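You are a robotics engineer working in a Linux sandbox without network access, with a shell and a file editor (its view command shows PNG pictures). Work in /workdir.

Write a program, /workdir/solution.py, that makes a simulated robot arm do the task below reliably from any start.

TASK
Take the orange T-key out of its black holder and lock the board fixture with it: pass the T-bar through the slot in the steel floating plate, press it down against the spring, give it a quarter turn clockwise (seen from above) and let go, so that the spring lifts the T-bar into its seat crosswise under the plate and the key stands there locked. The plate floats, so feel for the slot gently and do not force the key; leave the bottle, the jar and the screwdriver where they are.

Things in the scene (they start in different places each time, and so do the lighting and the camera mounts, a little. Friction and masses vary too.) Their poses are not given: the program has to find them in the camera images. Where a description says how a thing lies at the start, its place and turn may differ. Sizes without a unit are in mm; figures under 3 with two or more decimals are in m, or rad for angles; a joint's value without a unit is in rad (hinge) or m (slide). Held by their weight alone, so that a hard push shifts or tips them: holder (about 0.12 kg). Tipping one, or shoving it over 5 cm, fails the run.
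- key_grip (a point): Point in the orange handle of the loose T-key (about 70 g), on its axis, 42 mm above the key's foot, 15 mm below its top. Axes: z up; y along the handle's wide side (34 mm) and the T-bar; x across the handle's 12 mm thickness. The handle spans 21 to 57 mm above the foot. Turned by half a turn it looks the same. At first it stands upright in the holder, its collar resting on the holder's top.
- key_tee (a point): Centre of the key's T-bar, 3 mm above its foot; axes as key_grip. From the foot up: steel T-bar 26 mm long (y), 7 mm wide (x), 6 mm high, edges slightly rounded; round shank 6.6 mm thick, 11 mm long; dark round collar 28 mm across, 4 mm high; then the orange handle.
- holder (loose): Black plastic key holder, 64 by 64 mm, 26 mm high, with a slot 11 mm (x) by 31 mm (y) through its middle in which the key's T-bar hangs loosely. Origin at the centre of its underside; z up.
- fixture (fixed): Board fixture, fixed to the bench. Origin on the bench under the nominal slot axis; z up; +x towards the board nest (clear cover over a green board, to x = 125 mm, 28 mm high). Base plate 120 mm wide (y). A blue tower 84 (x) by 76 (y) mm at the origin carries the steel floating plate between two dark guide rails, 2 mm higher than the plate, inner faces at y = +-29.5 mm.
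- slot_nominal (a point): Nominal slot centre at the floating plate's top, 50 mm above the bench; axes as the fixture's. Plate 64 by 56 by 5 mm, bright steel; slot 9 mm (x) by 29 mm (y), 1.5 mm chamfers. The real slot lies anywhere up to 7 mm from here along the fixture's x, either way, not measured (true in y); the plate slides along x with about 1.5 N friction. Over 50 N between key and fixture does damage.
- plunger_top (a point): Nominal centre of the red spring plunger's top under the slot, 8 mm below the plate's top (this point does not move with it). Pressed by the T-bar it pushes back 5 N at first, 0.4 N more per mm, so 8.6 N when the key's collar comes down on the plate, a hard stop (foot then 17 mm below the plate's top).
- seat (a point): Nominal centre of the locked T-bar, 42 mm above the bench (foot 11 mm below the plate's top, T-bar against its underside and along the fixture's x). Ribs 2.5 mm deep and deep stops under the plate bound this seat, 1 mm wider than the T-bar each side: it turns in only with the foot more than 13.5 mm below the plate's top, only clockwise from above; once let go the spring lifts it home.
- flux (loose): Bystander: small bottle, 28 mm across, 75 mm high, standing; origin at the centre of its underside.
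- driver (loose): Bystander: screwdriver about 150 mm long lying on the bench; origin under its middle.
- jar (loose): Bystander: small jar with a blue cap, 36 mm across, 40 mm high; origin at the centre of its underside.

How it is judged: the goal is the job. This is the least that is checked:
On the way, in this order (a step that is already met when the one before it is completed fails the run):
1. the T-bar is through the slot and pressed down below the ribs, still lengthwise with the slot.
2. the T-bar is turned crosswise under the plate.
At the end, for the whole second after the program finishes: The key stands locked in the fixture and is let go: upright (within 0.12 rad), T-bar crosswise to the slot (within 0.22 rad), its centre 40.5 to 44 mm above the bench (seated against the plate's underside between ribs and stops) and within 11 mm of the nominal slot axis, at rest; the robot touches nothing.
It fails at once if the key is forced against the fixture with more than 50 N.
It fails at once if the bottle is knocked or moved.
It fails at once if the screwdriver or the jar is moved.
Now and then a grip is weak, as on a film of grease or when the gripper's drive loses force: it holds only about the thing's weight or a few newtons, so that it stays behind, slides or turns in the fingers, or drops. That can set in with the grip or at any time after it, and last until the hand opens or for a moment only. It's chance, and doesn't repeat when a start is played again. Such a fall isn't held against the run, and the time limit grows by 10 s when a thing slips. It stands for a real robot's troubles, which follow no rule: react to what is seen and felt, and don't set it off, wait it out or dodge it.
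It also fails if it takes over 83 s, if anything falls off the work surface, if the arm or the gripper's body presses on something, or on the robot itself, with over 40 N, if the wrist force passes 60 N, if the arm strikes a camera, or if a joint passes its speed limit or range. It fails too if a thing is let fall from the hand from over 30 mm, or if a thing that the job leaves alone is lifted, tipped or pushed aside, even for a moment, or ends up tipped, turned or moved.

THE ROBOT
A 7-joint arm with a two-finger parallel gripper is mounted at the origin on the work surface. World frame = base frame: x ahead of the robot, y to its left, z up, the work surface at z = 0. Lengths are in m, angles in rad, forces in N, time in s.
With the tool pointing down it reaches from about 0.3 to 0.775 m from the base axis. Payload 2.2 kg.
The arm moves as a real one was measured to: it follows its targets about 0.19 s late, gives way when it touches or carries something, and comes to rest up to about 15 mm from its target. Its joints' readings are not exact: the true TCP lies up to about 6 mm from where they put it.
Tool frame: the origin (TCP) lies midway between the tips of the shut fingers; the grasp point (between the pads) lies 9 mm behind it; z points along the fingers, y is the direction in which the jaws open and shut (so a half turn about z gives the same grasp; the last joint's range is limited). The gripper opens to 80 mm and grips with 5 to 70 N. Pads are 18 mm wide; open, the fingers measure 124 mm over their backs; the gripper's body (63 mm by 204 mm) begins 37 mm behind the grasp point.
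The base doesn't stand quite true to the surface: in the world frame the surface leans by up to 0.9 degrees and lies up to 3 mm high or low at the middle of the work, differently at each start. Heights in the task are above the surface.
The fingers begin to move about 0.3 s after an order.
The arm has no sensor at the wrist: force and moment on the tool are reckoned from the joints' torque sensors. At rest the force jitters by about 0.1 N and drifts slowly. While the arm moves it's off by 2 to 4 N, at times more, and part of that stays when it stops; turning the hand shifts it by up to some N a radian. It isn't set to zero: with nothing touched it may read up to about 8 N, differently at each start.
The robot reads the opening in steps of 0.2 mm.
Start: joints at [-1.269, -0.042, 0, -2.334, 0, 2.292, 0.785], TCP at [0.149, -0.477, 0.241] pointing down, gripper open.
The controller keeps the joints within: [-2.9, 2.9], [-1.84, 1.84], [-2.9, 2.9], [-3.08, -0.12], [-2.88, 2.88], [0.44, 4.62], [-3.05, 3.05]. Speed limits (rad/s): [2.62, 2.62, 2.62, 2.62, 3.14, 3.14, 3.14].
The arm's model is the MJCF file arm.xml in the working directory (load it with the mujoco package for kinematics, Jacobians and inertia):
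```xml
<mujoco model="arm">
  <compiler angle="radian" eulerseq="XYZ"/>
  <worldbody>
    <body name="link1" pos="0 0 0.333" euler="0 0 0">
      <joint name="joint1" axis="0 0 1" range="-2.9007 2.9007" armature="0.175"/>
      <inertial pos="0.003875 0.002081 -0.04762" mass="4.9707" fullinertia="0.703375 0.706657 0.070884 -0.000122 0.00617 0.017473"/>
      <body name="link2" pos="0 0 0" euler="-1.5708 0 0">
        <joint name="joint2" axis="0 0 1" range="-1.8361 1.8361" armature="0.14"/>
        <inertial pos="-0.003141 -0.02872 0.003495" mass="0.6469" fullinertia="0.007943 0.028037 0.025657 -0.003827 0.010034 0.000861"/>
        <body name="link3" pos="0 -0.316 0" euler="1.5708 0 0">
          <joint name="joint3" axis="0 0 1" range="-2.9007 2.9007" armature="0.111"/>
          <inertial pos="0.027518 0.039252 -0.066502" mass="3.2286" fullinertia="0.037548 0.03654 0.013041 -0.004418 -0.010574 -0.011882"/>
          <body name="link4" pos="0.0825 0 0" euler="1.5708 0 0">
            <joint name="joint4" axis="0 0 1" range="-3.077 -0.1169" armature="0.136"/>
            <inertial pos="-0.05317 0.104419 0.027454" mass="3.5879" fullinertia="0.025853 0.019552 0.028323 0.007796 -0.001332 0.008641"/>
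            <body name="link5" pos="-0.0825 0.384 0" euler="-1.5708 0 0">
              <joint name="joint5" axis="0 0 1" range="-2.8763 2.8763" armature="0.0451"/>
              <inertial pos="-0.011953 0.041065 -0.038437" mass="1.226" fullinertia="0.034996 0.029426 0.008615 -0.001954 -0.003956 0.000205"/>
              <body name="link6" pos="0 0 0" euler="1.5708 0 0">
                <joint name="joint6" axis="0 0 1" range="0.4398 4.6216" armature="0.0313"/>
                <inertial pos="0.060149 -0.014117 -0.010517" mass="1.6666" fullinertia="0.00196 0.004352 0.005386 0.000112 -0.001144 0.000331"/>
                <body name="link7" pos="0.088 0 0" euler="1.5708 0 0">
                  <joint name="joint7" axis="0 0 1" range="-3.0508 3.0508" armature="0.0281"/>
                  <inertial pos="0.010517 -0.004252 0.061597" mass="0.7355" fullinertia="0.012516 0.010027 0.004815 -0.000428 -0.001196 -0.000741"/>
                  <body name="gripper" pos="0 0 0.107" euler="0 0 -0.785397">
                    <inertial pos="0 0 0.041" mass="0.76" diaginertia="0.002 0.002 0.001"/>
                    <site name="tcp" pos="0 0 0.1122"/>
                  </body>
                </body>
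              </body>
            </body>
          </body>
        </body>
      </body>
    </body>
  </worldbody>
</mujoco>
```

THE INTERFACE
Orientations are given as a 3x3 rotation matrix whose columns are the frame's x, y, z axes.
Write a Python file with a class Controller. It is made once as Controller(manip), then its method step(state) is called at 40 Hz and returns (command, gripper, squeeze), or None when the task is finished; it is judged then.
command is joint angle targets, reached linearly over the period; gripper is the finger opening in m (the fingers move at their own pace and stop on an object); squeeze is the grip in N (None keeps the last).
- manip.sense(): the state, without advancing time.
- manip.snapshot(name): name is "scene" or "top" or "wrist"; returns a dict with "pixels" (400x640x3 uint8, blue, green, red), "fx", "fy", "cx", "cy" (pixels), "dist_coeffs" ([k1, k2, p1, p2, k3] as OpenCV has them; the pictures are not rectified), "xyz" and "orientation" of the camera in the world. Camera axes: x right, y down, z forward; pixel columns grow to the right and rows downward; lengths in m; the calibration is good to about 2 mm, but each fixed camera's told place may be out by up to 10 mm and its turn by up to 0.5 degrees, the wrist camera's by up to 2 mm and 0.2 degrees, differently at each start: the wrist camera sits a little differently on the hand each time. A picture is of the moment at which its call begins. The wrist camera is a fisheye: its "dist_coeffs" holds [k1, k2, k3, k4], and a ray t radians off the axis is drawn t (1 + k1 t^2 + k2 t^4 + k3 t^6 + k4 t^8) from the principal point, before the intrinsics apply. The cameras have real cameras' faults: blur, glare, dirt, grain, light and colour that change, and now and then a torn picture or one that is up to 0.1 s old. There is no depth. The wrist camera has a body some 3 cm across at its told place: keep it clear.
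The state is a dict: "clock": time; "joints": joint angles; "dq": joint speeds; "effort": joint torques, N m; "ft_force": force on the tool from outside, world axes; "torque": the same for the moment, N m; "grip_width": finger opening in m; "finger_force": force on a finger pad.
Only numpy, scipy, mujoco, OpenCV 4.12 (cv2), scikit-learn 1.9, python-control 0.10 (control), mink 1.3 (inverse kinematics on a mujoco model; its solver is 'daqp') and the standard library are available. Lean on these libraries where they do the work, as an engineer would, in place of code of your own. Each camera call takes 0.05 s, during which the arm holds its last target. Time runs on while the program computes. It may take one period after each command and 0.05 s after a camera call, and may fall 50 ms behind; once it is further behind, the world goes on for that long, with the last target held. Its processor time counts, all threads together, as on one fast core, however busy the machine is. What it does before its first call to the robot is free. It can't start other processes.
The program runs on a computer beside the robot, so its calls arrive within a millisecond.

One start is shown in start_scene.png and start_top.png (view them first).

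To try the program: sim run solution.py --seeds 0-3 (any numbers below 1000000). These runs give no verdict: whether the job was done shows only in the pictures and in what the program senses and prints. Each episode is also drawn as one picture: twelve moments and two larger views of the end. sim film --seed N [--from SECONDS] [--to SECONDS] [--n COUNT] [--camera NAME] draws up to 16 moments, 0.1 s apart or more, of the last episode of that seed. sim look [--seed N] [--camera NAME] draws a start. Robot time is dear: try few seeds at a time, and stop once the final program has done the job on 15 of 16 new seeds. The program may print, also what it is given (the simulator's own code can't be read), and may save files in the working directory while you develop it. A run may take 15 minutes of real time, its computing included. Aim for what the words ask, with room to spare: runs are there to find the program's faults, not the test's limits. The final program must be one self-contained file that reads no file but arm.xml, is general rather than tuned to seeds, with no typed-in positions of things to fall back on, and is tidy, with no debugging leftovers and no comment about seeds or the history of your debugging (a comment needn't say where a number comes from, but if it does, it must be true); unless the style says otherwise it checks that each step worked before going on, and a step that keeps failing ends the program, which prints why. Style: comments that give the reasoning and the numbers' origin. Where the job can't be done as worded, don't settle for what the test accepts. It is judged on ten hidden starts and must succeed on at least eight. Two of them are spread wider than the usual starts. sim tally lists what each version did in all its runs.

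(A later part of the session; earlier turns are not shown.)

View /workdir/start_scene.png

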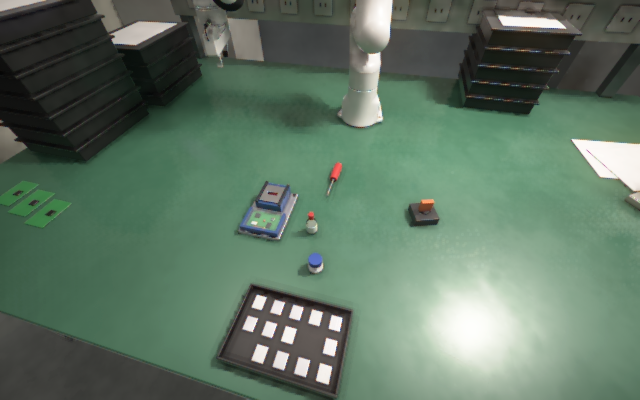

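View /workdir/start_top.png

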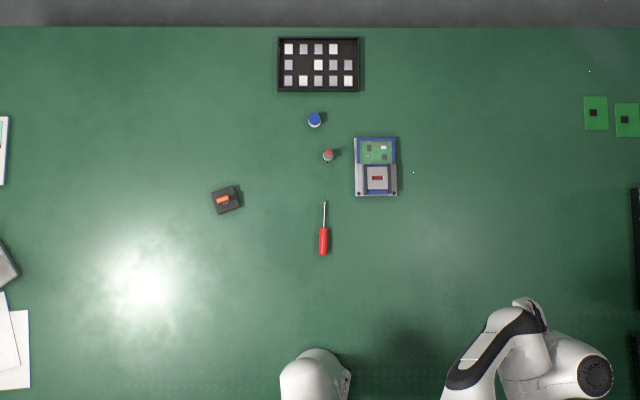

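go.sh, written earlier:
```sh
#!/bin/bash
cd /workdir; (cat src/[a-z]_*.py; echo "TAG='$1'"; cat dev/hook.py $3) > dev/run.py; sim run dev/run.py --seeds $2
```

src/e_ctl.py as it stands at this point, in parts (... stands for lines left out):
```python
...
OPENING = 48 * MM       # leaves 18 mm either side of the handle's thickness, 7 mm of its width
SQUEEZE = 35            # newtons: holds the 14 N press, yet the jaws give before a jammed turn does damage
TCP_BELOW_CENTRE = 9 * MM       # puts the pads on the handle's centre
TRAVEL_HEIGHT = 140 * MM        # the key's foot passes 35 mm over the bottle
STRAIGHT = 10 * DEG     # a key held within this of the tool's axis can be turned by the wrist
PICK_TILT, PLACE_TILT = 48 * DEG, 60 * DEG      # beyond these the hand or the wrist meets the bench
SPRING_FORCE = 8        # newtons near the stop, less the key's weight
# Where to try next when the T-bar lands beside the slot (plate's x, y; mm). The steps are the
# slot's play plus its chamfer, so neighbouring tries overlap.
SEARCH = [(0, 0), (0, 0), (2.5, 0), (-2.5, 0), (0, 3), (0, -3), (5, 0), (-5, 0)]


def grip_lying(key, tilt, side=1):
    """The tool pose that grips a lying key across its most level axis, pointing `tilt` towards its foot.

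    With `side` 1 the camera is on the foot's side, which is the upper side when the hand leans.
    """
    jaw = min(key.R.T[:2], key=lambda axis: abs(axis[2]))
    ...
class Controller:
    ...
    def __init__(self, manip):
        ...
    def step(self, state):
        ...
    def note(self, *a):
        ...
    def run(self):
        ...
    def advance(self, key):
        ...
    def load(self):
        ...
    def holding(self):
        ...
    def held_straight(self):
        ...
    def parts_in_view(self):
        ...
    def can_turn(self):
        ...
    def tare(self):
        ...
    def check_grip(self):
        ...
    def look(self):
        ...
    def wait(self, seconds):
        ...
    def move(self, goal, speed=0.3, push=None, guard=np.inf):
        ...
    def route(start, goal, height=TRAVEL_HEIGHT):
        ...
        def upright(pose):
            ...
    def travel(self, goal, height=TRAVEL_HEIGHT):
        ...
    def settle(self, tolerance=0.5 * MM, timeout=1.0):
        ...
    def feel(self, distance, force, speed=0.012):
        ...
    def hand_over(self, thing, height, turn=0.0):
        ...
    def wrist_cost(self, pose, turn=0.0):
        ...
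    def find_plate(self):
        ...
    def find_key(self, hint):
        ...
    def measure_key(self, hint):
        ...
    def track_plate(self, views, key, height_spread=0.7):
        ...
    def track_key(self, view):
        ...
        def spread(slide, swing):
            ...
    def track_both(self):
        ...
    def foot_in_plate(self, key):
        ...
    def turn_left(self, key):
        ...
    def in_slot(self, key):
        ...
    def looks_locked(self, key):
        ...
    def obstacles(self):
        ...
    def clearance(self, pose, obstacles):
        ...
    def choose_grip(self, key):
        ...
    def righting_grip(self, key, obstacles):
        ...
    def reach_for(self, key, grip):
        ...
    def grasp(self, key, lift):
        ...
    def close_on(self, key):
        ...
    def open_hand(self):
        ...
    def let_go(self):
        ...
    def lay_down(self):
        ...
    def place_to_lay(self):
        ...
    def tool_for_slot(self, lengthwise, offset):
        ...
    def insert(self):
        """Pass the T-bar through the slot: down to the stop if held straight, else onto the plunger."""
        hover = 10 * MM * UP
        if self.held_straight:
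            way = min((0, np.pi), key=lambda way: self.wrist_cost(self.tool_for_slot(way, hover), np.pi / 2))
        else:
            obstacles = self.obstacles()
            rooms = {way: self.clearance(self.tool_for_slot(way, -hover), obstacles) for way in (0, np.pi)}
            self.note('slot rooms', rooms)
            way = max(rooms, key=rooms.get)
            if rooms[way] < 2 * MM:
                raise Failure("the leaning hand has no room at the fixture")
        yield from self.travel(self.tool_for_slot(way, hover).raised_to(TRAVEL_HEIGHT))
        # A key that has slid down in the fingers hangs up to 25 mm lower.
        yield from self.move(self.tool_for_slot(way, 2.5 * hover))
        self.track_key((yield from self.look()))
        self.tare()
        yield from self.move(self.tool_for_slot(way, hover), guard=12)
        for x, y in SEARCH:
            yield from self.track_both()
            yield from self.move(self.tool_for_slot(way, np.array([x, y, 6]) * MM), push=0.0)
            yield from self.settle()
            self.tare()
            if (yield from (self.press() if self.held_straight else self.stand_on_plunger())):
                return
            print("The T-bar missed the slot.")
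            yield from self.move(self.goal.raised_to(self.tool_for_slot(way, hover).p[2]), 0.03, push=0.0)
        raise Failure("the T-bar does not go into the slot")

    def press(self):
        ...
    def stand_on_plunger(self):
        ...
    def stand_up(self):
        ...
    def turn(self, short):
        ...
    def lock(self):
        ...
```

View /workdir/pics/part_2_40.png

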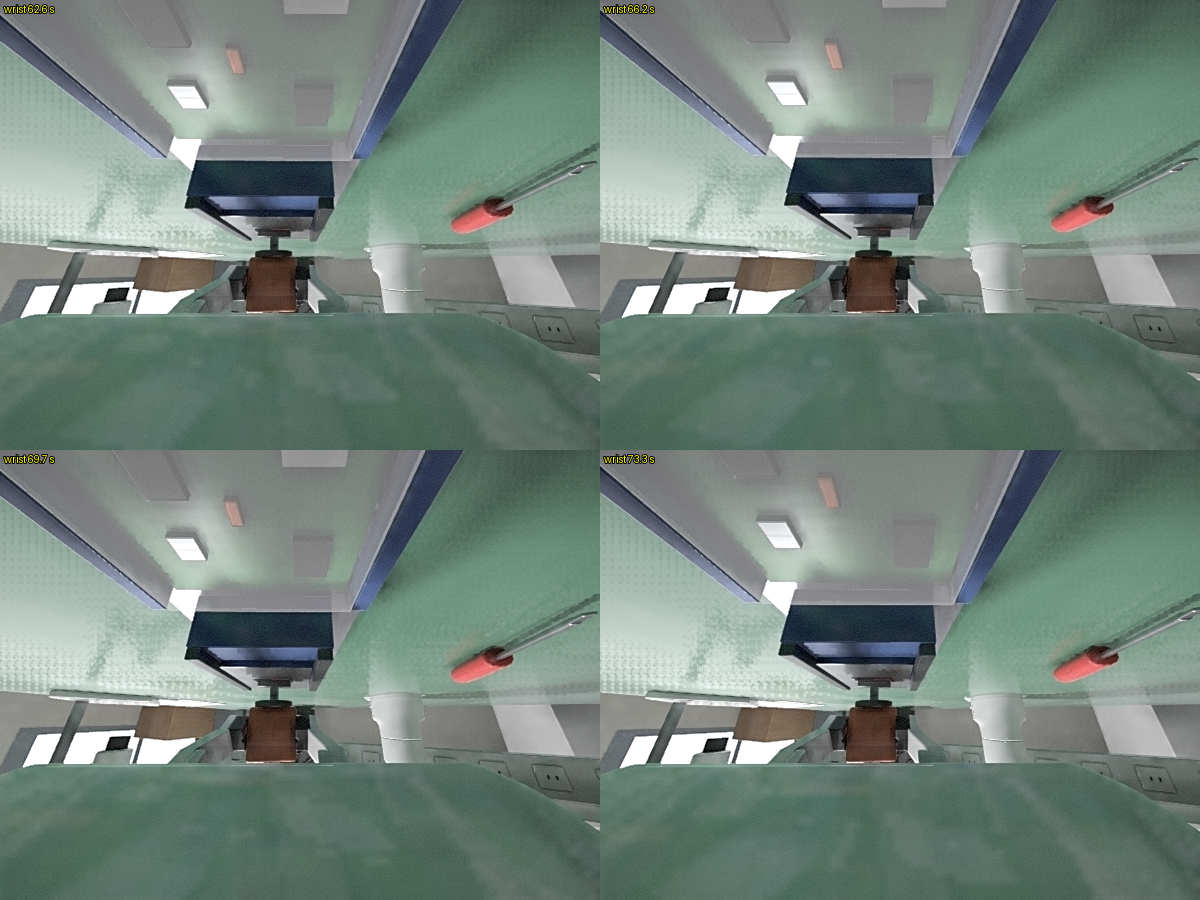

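```bash
cd /workdir; sed -n 305,456p src/e_ctl.py
```

```text
            moved, upright = np.linalg.norm((spot - upright.p)[:2]), Pose(spot, upright.R)
            if moved < 0.05:
                break
        yield from self.move(self.hand_over(upright, max(0.1, height + 0.052), turn) @ Pose((-0.005, -0.018, 0)))
        views = [first, (yield from self.look())]
        rays = [ray, handle_ray(views[1], upright.p)]
        if rays[1] is None:
            return None
        centre = triangulate(views, rays)
        # The patch's middle lies above the handle's, by as much as its shaded sides fail to look orange.
        guesses = [Pose(centre - drop * MM * UP, turn_z(a * DEG) @ upright.R) for a in (-20, 0, 20) for drop in (2, 9)]
        key, quality = best_fit(views, [HANDLE], guesses, (5, 5, 5, 2, 2, 12))
        self.note('key', centre * 1e3, key, quality)
        # A key that was let go upright and is still there needs no wider search.
        stayed = hint.R[2, 2] > 0.9 and np.linalg.norm(key.p - hint.p) < 10 * MM and quality > 0.7
        if self.last_seen is not None and not stayed:
            key, quality = fit_loose_key(views, centre, self.plate.p[2] - PLATE_TOP)
            self.note('loose', key, quality)
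        if quality < 0.45:
            return None
        if np.linalg.norm((key.p - self.plate.p)[:2]) < 0.04:
            self.track_plate(views, key, 2)
        return key

    def track_plate(self, views, key, height_spread=0.7):
        """Measure the plate again next to the key: it floats, and the camera's error turns with the hand."""
        for view in views:
            # The key is masked 2 mm too large, lest its edges be taken for the plate's.
            view.blockers.append((key, np.array(HANDLE_BOX + COLLAR_BOXES + T_BAR_BOX) + [[-2], [2]]))
        guesses = [self.plate @ Pose((x * MM, 0, 0)) for x in (0, -5, 5)]
        plate, quality = max((fit_pose(views, [PLATE], guess, (3, 2, height_spread, 0.2, 0.2, 0.3)) for guess in guesses),
                             key=lambda fit: round(fit[1], 1))
        self.note('track plate', plate, quality, 'key in plate', plate.inverse() @ key)
        if quality > 0.4:
            self.plate = plate

    def track_key(self, view):
        """Measure the key in the fingers again. Returns how far its foot has slipped."""
        self.check_grip()
        # It can slide between the pads and turn about the jaws' axis, nothing else.
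        jaw = abs(self.held.R[1]) > 0.7

        def spread(slide, swing):
            return np.r_[np.where(jaw, 0.2, slide), np.where(jaw, swing, 0.2)]

        held, quality = fit_pose([view], self.parts_in_view, view.tool @ self.held, spread(1, 1))
        first = quality
        if quality < 0.8:
            guesses = [view.tool @ self.held.nudged(np.array([0, 0, slide * MM, 0, swing * DEG, 0]))
                       for slide in (-8, 0, 8, 16) for swing in (-20, 0, 20)]
            moved, moved_quality = best_fit([view], self.parts_in_view, guesses, spread(4, 10))
            if moved_quality > quality + 0.15:
                held, quality = moved, moved_quality
        held = view.tool.inverse() @ held
        slip = np.linalg.norm(held.apply(FOOT) - self.held.apply(FOOT))
        self.note('track key', held, first, quality, slip * 1e3)
        if quality > 0.4:
            self.held = held
            return slip
        return 0.0

    def track_both(self):
        """Measure key and plate in one picture. Returns the key's foot in the plate's frame."""
        view = yield from self.look()
        self.track_key(view)
        self.track_plate([view], view.tool @ self.held, 2.5 if leans(view.tool) else 0.7)
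        return self.foot_in_plate(view.tool @ self.held)

    def foot_in_plate(self, key):
        return self.plate.inverse().apply(key.apply(FOOT))

    def turn_left(self, key):
        """The clockwise turn that brings the T-bar crosswise; the stops allow little overshoot."""
        return wrap(heading(key.R[:, 1]) - self.plate.yaw - np.pi / 4, np.pi) + np.pi / 4

    def in_slot(self, key):
        x, y, z = self.foot_in_plate(key)
        return abs(x) < 8 * MM and abs(y) < 14 * MM and -22 * MM < z < -3.5 * MM and key.R[2, 2] > 0.7

    def looks_locked(self, key):
        depth, lean = -self.foot_in_plate(key)[2], angle_between(key.R[:, 2], self.plate.R[:, 2])
        self.note('locked?', depth * 1e3, lean / DEG, self.turn_left(key) / DEG)
        return self.in_slot(key) and abs(depth - SEAT_DEPTH) < 4 * MM and lean < 0.1 and abs(self.turn_left(key)) < 0.15

    # ------------------------------------------------------------ gripping

    def obstacles(self):
        return Obstacles(self.things, self.plate.p[2] - PLATE_TOP)

    def clearance(self, pose, obstacles):
        """The room round the open hand and the wrist at `pose`; -1 if the arm cannot travel there."""
        room = obstacles.gap_to_boxes(pose, hand_boxes(OPENING))
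        if room < 0:
            return room
        stations, joints = [self.goal] + self.route(self.goal, pose), self.arm.targets[-1]
        for start, end in zip(stations, stations[1:]):
            track = self.arm.rehearse(Path(start, end), joints)
            if track is None or self.arm.least_time(track) > 5 or abs(track[:, 4]).max() > 2.1:
                return -1.0
            joints = track[-1]
        return min(room, obstacles.gap_to_spheres(self.arm.wrist_spheres(joints)))

    def choose_grip(self, key):
        """The tool pose for gripping the key, and whether that grip can bring it upright into the slot."""
        lean = angle_between(key.R[:, 2], UP)
        if lean < 25 * DEG:
            turn = self.turn_left(key) if self.in_slot(key) else 0.0
            # A lean of a few degrees is within the measurement's error, and the pads take it out.
            R = key.R if lean > 4 * DEG else turn_z(heading(key.R[:, 1]) - np.pi / 2)
            grips = [Pose(key.p, R) @ Pose(-TCP_BELOW_CENTRE * UP, tool_down(s * np.pi / 2)) for s in (-1, 1)]
            grip = min(grips, key=lambda grip: self.wrist_cost(grip, turn))
            if lean < STRAIGHT or self.clearance(grip, self.obstacles()) > 5 * MM:
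                return grip, True
        obstacles = self.obstacles()
        grip = self.righting_grip(key, obstacles)
        if grip is not None:
            return grip, True
        # It has to be moved to a better place first, with the steepest grip that has room.
        grips = [grip_lying(key, tilt * DEG, side) for tilt in (0, -20, 20, -35, 35) for side in (1, -1)]
        rooms = [min(self.clearance(grip, obstacles), 10 * MM) for grip in grips]
        self.note('rooms', np.array(rooms) * 1e3)
        if max(rooms) < 2 * MM:
            raise Failure("the key lies where the hand cannot get at it without touching something")
        return grips[np.argmax(rooms)], False

    def righting_grip(self, key, obstacles):
        """A grip with which a lying key can be stood in the slot, or None if there is no room for one.

        The hand leans towards the key's foot as far as the bench allows, and by the rest at the slot.
        """
        lean = angle_between(grip_lying(key, 0).R[:, 2], -key.R[:, 2])
        for tilt in np.arange(min(lean, PICK_TILT), max(lean - PLACE_TILT, 0) - DEG, -5 * DEG):
            room = self.clearance(grip_lying(key, tilt), obstacles)
            self.note('tilt', tilt / DEG, lean / DEG, room * 1e3)
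            if room > 8 * MM:
                return grip_lying(key, tilt)
        return None

    def reach_for(self, key, grip):
        """Bring the open fingers round the key. Returns its pose, corrected on the way."""
        above = grip.shifted(0.04 * UP)
        offset = self.goal.offset_to(above)
        if np.linalg.norm(offset[:2]) < 0.04 and np.linalg.norm(offset[3:]) < 0.5:
            yield from self.move(above)
            yield from self.settle(1.5 * MM)
        else:
            # The arm's and the camera's errors differ by some millimetres in this new posture.
            yield from self.travel(above)
            view = yield from self.look()
            guesses = [key.shifted(view.camera.R @ (x, y, 0) * MM) for x in (-4, 0, 4) for y in (-4, 0, 4)]
            seen, quality = best_fit([view], WHOLE_KEY, guesses, (3, 3, 3, 0.3, 0.3, 0.3))
            self.note('relook', (seen.p - key.p) * 1e3, quality)
```

```bash
cd /workdir; cat > /tmp/e.py <<'E'
exec(open('dev/sub.py').read())
sub('src/e_ctl.py', '''        for x, y in SEARCH:
            yield from self.track_both()
''', '''        # A leaning camera sees the plate at a low angle, so its doubt lies along the line of sight.
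        sight = unit((self.plate.R.T @ self.goal.R[:, 2])[:2] + 1e-9)
        for x, y in SEARCH if self.held_straight else np.outer(SEARCH_ALONG_SIGHT, sight):
            yield from self.track_both()
''', '''(5, 0), (-5, 0)]
''', '''(5, 0), (-5, 0)]
SEARCH_ALONG_SIGHT = [0, 4, -4, 8, -8]
''')
E
python /tmp/e.py; echo "MODES=['drop','drop','weaklift']" > dev/modes.py; ls data | tail -3; dev/go.sh j 40,41,43 "dev/inj.py dev/modes.py" 2>&1 | cut -c1-170
```

```text
i_5.pkl
i_5.pkl+
start_0.pkl
seed 40: ran (39.05 s, 0.85 s of it while the program computed)
  peaks (forces smoothed over 0.04 s; joint_speed as a share of its limit): {'wrist_N': 14.5, 'joint_speed': 0.47}
  printed:
    data/j_2.pkl
    MODE weaklift
    4.2 plate1 0.7498 <[491.99 182.12  47.92] [-20.01   0.19   0.01]> 1
    5.6 plate2 <[492.31 182.03  48.65] [-19.97   0.29  -0.9 ]> 0.9671
    9.8 key [ 520.37 -187.72   50.44] <[ 520.15 -187.46   48.84] [159.92  -1.71   1.98]> 0.9378
    12.8 closed <[ 0.01 -0.24 -8.73] [ -89.97    1.7  -177.99]> 0.01172 34.96
    12.8 held <[ 0.07 -1.18 -8.63] [ -90.06    0.13 -178.18]> 1
    13.7 track key <[-0.1 -1.2 -8.6] [ -90.09    0.16 -178.33]> 1 1 0.08913
    The grip is weak; gripping again.
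    16.5 closed <[-0.02 -0.47 -9.31] [ -89.94    1.8  -178.01]> 0.01172 34.97
    16.5 held <[-0.09 -1.23 -9.21] [ -90.09    0.14 -178.19]> 1
    17.4 track key <[-0.18 -1.26 -9.12] [ -90.13    0.2  -178.4 ]> 1 1 0.1242
    21.4 track key <[-0.23 -1.26 -9.04] [ -90.15    0.21 -178.55]> 1 1 0.09655
    22.4 track key <[-0.33 -1.26 -9.  ] [ -90.17    0.21 -178.58]> 1 1 0.08882
    22.4 track plate <[492.56 182.14  48.31] [-20.     0.27  -0.92]> 0.9721 key in plate <[-0.46 -1.2  48.91] [-179.9     0.26   -0.92]>
    25.6 9 N [  0.43   0.91 -17.18] 8.798
    25.6 14 N [  0.45   0.93 -17.15] 9.204
    26.5 track key <[-0.34 -1.27 -9.01] [ -90.19    0.21 -178.62]> 1 1 0.01669
    26.5 track plate <[492.24 182.27  47.87] [-19.93   0.27  -0.92]> 1 key in plate <[ 0.49  0.11 22.47] [179.9    0.38  -1.04]>
    29.3 track key <[-0.46 -1.29 -8.8 ] [ -90.23    0.25 -178.41]> 0.9594 0.9594 0.3366
    29.3 track plate <[492.45 182.85  48.28] [-19.93   0.25  -0.92]> 1 key in plate <[ 1.04 -0.12 21.91] [102.05  -0.87  -0.3 ]>
    32.5 rise 6.268 True -1.677
    37.6 key [495.51 182.3   80.78] <[495.67 181.92  77.32] [69.18  0.39  0.64]> 0.9858
    37.6 track plate <[495.79 180.96  48.84] [-20.02   0.27  -0.94]> 1 key in plate <[-0.58  0.39 28.49] [89.2  -0.56  0.38]>
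    37.6 locked? 10.51 0.673 -0.8024
    The key is locked.
seed 41: ran (26.83 s, 1.18 s of it while the program computed)
  peaks (forces smoothed over 0.04 s; joint_speed as a share of its limit): {'wrist_N': 1.91, 'joint_speed': 0.66}
  printed:
    data/j_0.pkl
    MODE drop
    2.9 plate1 0.6332 <[ 527.37 -133.01   53.7 ] [15.06  0.01 -0.3 ]> 1
    4.2 plate2 <[ 528.03 -132.81   52.73] [15.18  0.04 -1.11]> 0.8724
    7.8 key [645.23 105.52  53.55] <[645.8  105.12  48.97] [ 9.25  0.49 -1.89]> 0.9972
    10.8 closed <[ 0.1  -0.2  -8.79] [ 89.98  -0.45 178.12]> 0.01172 34.97
    10.8 held <[ 0.26 -0.32 -8.66] [ 89.94  -0.03 178.06]> 0.9733
    11.7 track key <[ 0.2  -0.31 -8.57] [ 89.92  -0.03 178.04]> 0.9599 0.9599 0.1135
    drop at 13.989062364758784
    Setback: the key has left the fingers.
    25.0 key [620.6  -96.2   27.01] <[616.66 -97.7   23.87] [104.43  -1.15   1.26]> 0.3222
    25.0 loose <[616.65 -94.28  35.21] [  88.43  -11.93 -178.77]> 0.6696
    25.0 rooms [-4.16 -4.16 -4.58 -4.58 -4.16 -4.16 -4.16 -4.16 -4.16 -4.16]
    Giving up: the key lies where the hand cannot get at it without touching something.
seed 43: ran (76.18 s, 4.72 s of it while the program computed)
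  peaks (forces smoothed over 0.04 s; joint_speed as a share of its limit): {'wrist_N': 9.43, 'joint_speed': 0.68}
  printed:
    data/j_1.pkl
    MODE drop
    3.3 plate1 0.7715 <[ 514.42 -236.15   51.9 ] [15.42 -0.04 -0.12]> 1
    4.6 plate2 <[ 515.29 -235.81   51.36] [15.58  0.08 -0.94]> 0.8269
    8.5 key [480.39 192.66  49.52] <[480.44 192.75  47.93] [144.48   0.85  -0.95]> 0.9512
    11.5 closed <[-0.22 -0.13 -8.81] [-90.03  -0.84 179.05]> 0.01172 34.91
    11.5 held <[-0.68 -0.5  -8.6 ] [-90.11  -0.   179.43]> 1
    12.5 track key <[-0.68 -0.5  -8.4 ] [-90.13  -0.02 179.84]> 1 1 0.341
    drop at 14.385562453883416
    Setback: the key has left the fingers.
    19.3 key [ 581.09 -105.04   13.14] <[591.4  -99.82  -5.72] [-154.89   -1.62    0.33]> 0.6422
    19.3 loose <[ 580.21 -105.32   10.76] [-154.12   77.71 -178.99]> 0.9952
    19.3 tilt 48 102.3 -25.63
    19.3 tilt 43 102.3 -25.84
    19.3 rooms [  3.29   3.29   6.81   6.81 -18.52 -18.52   1.42   1.42 -25.77 -25.77]
    24.1 relook [-0.09 -2.1  -1.03] 0.8439
    26.2 closed <[ 2.09 -0.03 -4.51] [  0.03 -57.71  -0.04]> 0.03373 34.99
    26.2 held <[ 1.36 -0.59 -4.41] [  0.07 -57.56   0.55]> 0.7418
    27.2 track key <[ 1.43 -0.64 -4.4 ] [  0.1  -57.54   0.66]> 0.7251 0.7251 0.0818
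    28.0 tilt 48 103 -1000
    28.0 tilt 43 103 -1000
    28.0 tilt 48 103 58
    40.0 key [ 397.7  -348.01   12.69] <[ 406.71 -343.91    3.91] [-156.43   -1.84    2.19]> 0.723
    40.0 loose <[ 397.74 -347.93   12.72] [ 22.35  77.25 177.35]> 0.9916
    40.0 tilt 48 102.7 59.51
    45.5 relook [4.8  0.26 0.25] 0.8417
    47.6 closed <[-4.47 -0.33 -5.13] [-179.96  -54.67  179.98]> 0.03373 34.99
    47.6 held <[-4.81 -0.76 -4.65] [-179.93  -53.66  179.71]> 0.7132
    48.6 track key <[-4.79 -0.71 -4.82] [-179.92  -53.    179.62]> 0.6475 0.6475 0.3105
    49.4 slot rooms {0: np.float64(0.011538793831349212), 3.141592653589793: np.float64(0.011946108703873186)}
    55.4 track key <[-4.38 -0.4  -5.02] [-179.93  -53.43  179.87]> 0.6704 0.6704 0.868
    56.7 track key <[-3.83 -0.35 -5.72] [-179.96  -53.78  179.95]> 0.6824 0.6824 1.126
    56.7 track plate <[ 513.14 -238.61   51.86] [15.44  0.08 -1.05]> 0.6008 key in plate <[ 3.41  1.18 48.55] [-179.84    0.4    -0.99]>
    The T-bar missed the slot.
    60.1 track key <[-3.46 -0.19 -6.09] [ 179.99  -53.84 -179.9 ]> 0.6734 0.6734 0.6131
    60.1 track plate <[ 517.54 -239.72   53.73] [15.47  0.15 -1.14]> 0.8733 key in plate <[-3.57  1.14 45.02] [179.98   0.34  -1.05]>
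    The T-bar missed the slot.
    64.4 track key <[-3.34 -0.16 -6.29] [ 179.96  -53.53 -179.85]> 0.6552 0.6552 0.05393
    64.4 track plate <[ 517.95 -239.62   53.84] [15.5   0.17 -1.21]> 0.8588 key in plate <[-5.25 -0.75 47.37] [179.9   -0.2   -1.27]>
    The T-bar missed the slot.
    68.4 track key <[-3.33 -0.1  -6.37] [ 179.92  -53.42 -179.82]> 0.6875 0.6875 0.06914
    68.4 track plate <[ 517.99 -239.5    53.95] [15.5   0.19 -1.32]> 0.8684 key in plate <[ 3.47 -0.7  47.01] [-179.99    0.07   -1.41]>
    The T-bar missed the slot.
    72.1 track key <[-3.3  -0.07 -6.59] [ 179.86  -53.57 -179.74]> 0.6822 0.6822 0.3182
    72.1 track plate <[ 517.59 -239.56   53.64] [15.51  0.22 -1.33]> 0.8589 key in plate <[-8.41 -1.32 48.82] [-179.92    0.29   -1.26]>
    The T-bar missed the slot.
    Giving up: the T-bar does not go into the slot.
seed 40 drawn, picture: /workdir/pics/film_39_40.png
seed 41 drawn, picture: /workdir/pics/film_39_41.png
seed 43 drawn, picture: /workdir/pics/film_39_43.png
3 run
```

```bash
cd /workdir; cat dev/t11.py; cat dev/lib.py
```

View /workdir/pics/film_39_41.png

```text
exec(open('dev/lib.py').read())
import re
def pp(n):
    a=re.findall(r'<\[(.*?)\] \[(.*?)\]>',n)[0];return Pose(np.array(a[0].split(),float)*MM,Rotation.from_euler('ZYX',np.array(a[1].split(),float),degrees=True).as_matrix())
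ims=[]
for f,ts in [(f,[t for t,n in load(f)[2] if n.startswith('track plate') and t>55][:3]) for f in sys.argv[1:]]:
    V=views(f);N=load(f)[2]
    for T in ts:
        v=[v for v in V if v.t<T][-1];h=pp([n for t,n in N if abs(t-T)<.1 and n.startswith('track key')][0]);pl=pp([n for t,n in N if abs(t-T)<.1 and n.startswith('track plate')][0])
        k=v.tool@h;im=v.pixels.clip(0,255).astype('u1');o=np.array([160,140]);z=2
        im=cv2.warpAffine(im,np.array([[z,0,-o[0]*z],[0,z,-o[1]*z]],float),(600,460),flags=cv2.INTER_CUBIC)
        v.blockers.append((k,HANDLE_BOX+COLLAR_BOXES))
        for a in PLATE.outline(v,pl)[1]: cv2.circle(im,np.round((a-o)*z).astype(int),1,(0,0,255),-1)
        v.blockers.pop()
        for s in WHOLE_KEY:
            for a in s.outline(v,k)[1]: cv2.circle(im,np.round((a-o)*z).astype(int),1,(255,0,0),-1)
        ims.append(im)
tile(ims,3,'v.png')
import sys,pickle,time;sys.path.insert(0,'dev')
exec(''.join(open(f'src/{n}.py').read() for n in('a_head','b_view','c_fit','d_arm','e_ctl')))
from ld import load
np.set_printoptions(precision=2,suppress=True,linewidth=200)
A=Arm()
def views(f):
    w=[x for x in load(f)[1] if x[0]=='wrist'];V=[]
    for i in range(0,len(w),3):
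        V.append(View([x[2] for x in w[i:i+3]],A.forward(w[i][1]['joints']),w[i][1]['grip_width']));V[-1].t=w[i][1]['clock']
    return V
def show(P): return '%s %s'%(P.p*1e3,Rotation.from_matrix(P.R).as_euler('ZYX',degrees=True))
def draw(v,solids,pose,z=4,h=56):
    c=v.project(pose.p).astype(int);o=c-h
    im=cv2.warpAffine(v.pixels.astype('u1'),np.array([[z,0,-o[0]*z],[0,z,-o[1]*z]],float),(2*h*z,2*h*z),flags=cv2.INTER_CUBIC)
    for s in solids:
        for a in s.outline(v,pose)[1]: cv2.circle(im,np.round((a-o)*z).astype(int),1,(255,0,0),-1)
    return im
def tile(ims,n,f='m.png'):
    ims=ims+[ims[0]*0]*(-len(ims)%n);cv2.imwrite(f,np.vstack([np.hstack(ims[i:i+n]) for i in range(0,len(ims),n)]))
```

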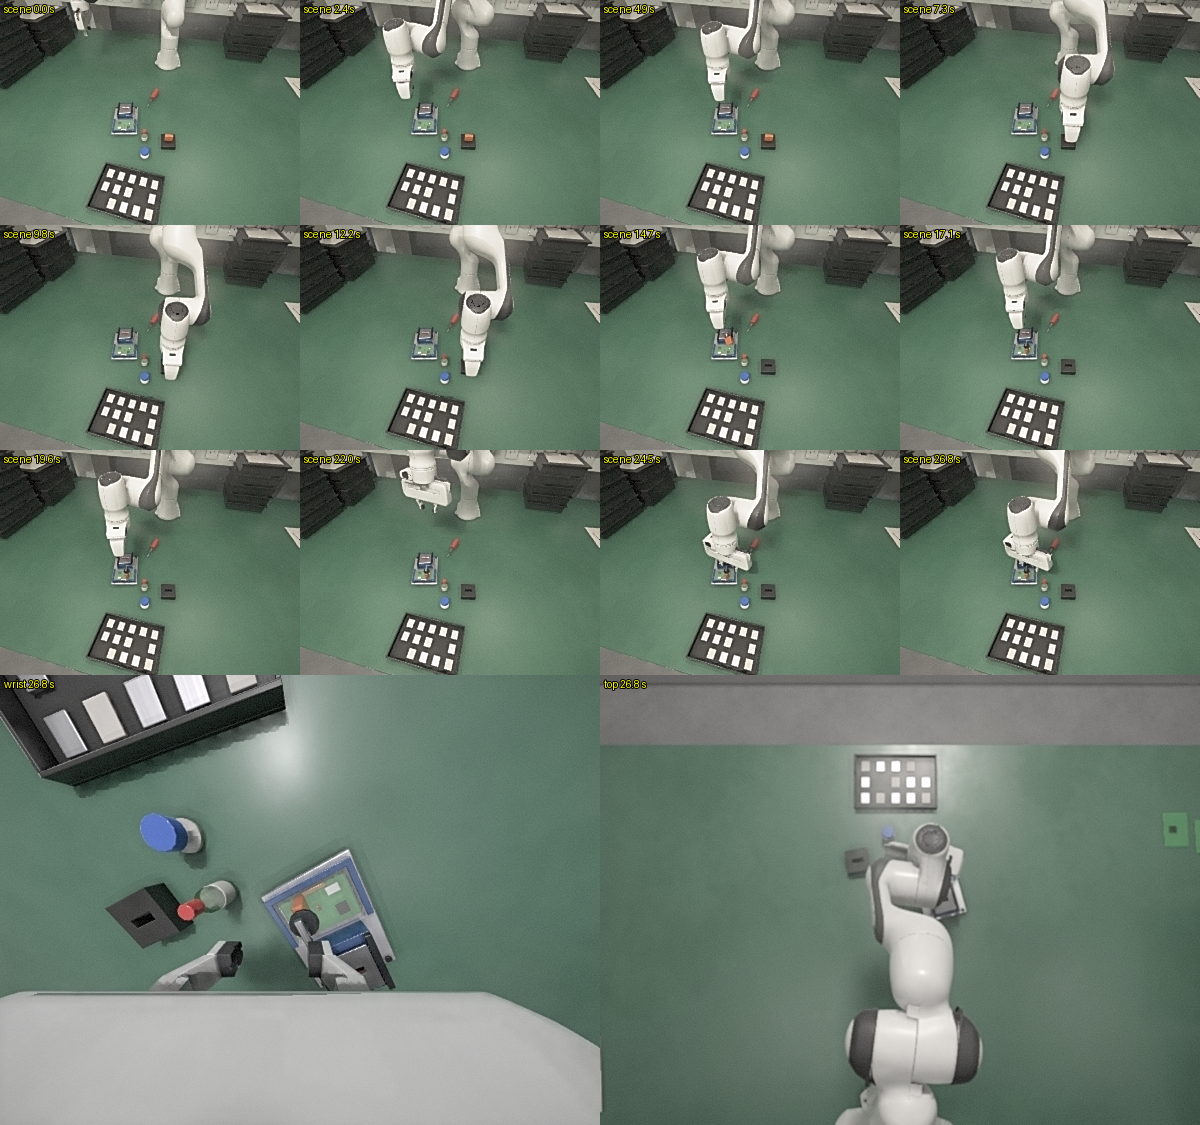

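```bash
cd /workdir; python dev/t11.py data/j_1.pkl data/i_3.pkl; ls data/i_*; cat dev/ld.py
```

View /workdir/v.png

```text
data/i_0.pkl
data/i_0.pkl+
data/i_1.pkl
data/i_1.pkl+
data/i_2.pkl
data/i_2.pkl+
data/i_3.pkl
data/i_3.pkl+
data/i_4.pkl
data/i_4.pkl+
data/i_5.pkl
data/i_5.pkl+
import pickle,os
def load(f):
    f=f'data/{f}.pkl';d=dict(l=[],f=[],n=[])
    while os.path.exists(f):
        o=open(f,'rb');f+='+'
        try:
            while 1:
                x=pickle.load(o)
                if len(x)==3: return x
                d[x[0]].append(x[1])
        except Exception: pass
    return d['l'],d['f'],d['n']
Traceback (most recent call last):
  File "/workdir/dev/t11.py", line 18, in <module>
    tile(ims,3,'v.png')
    ~~~~^^^^^^^^^^^^^^^
  File "<string>", line 19, in tile
IndexError: list index out of range
```

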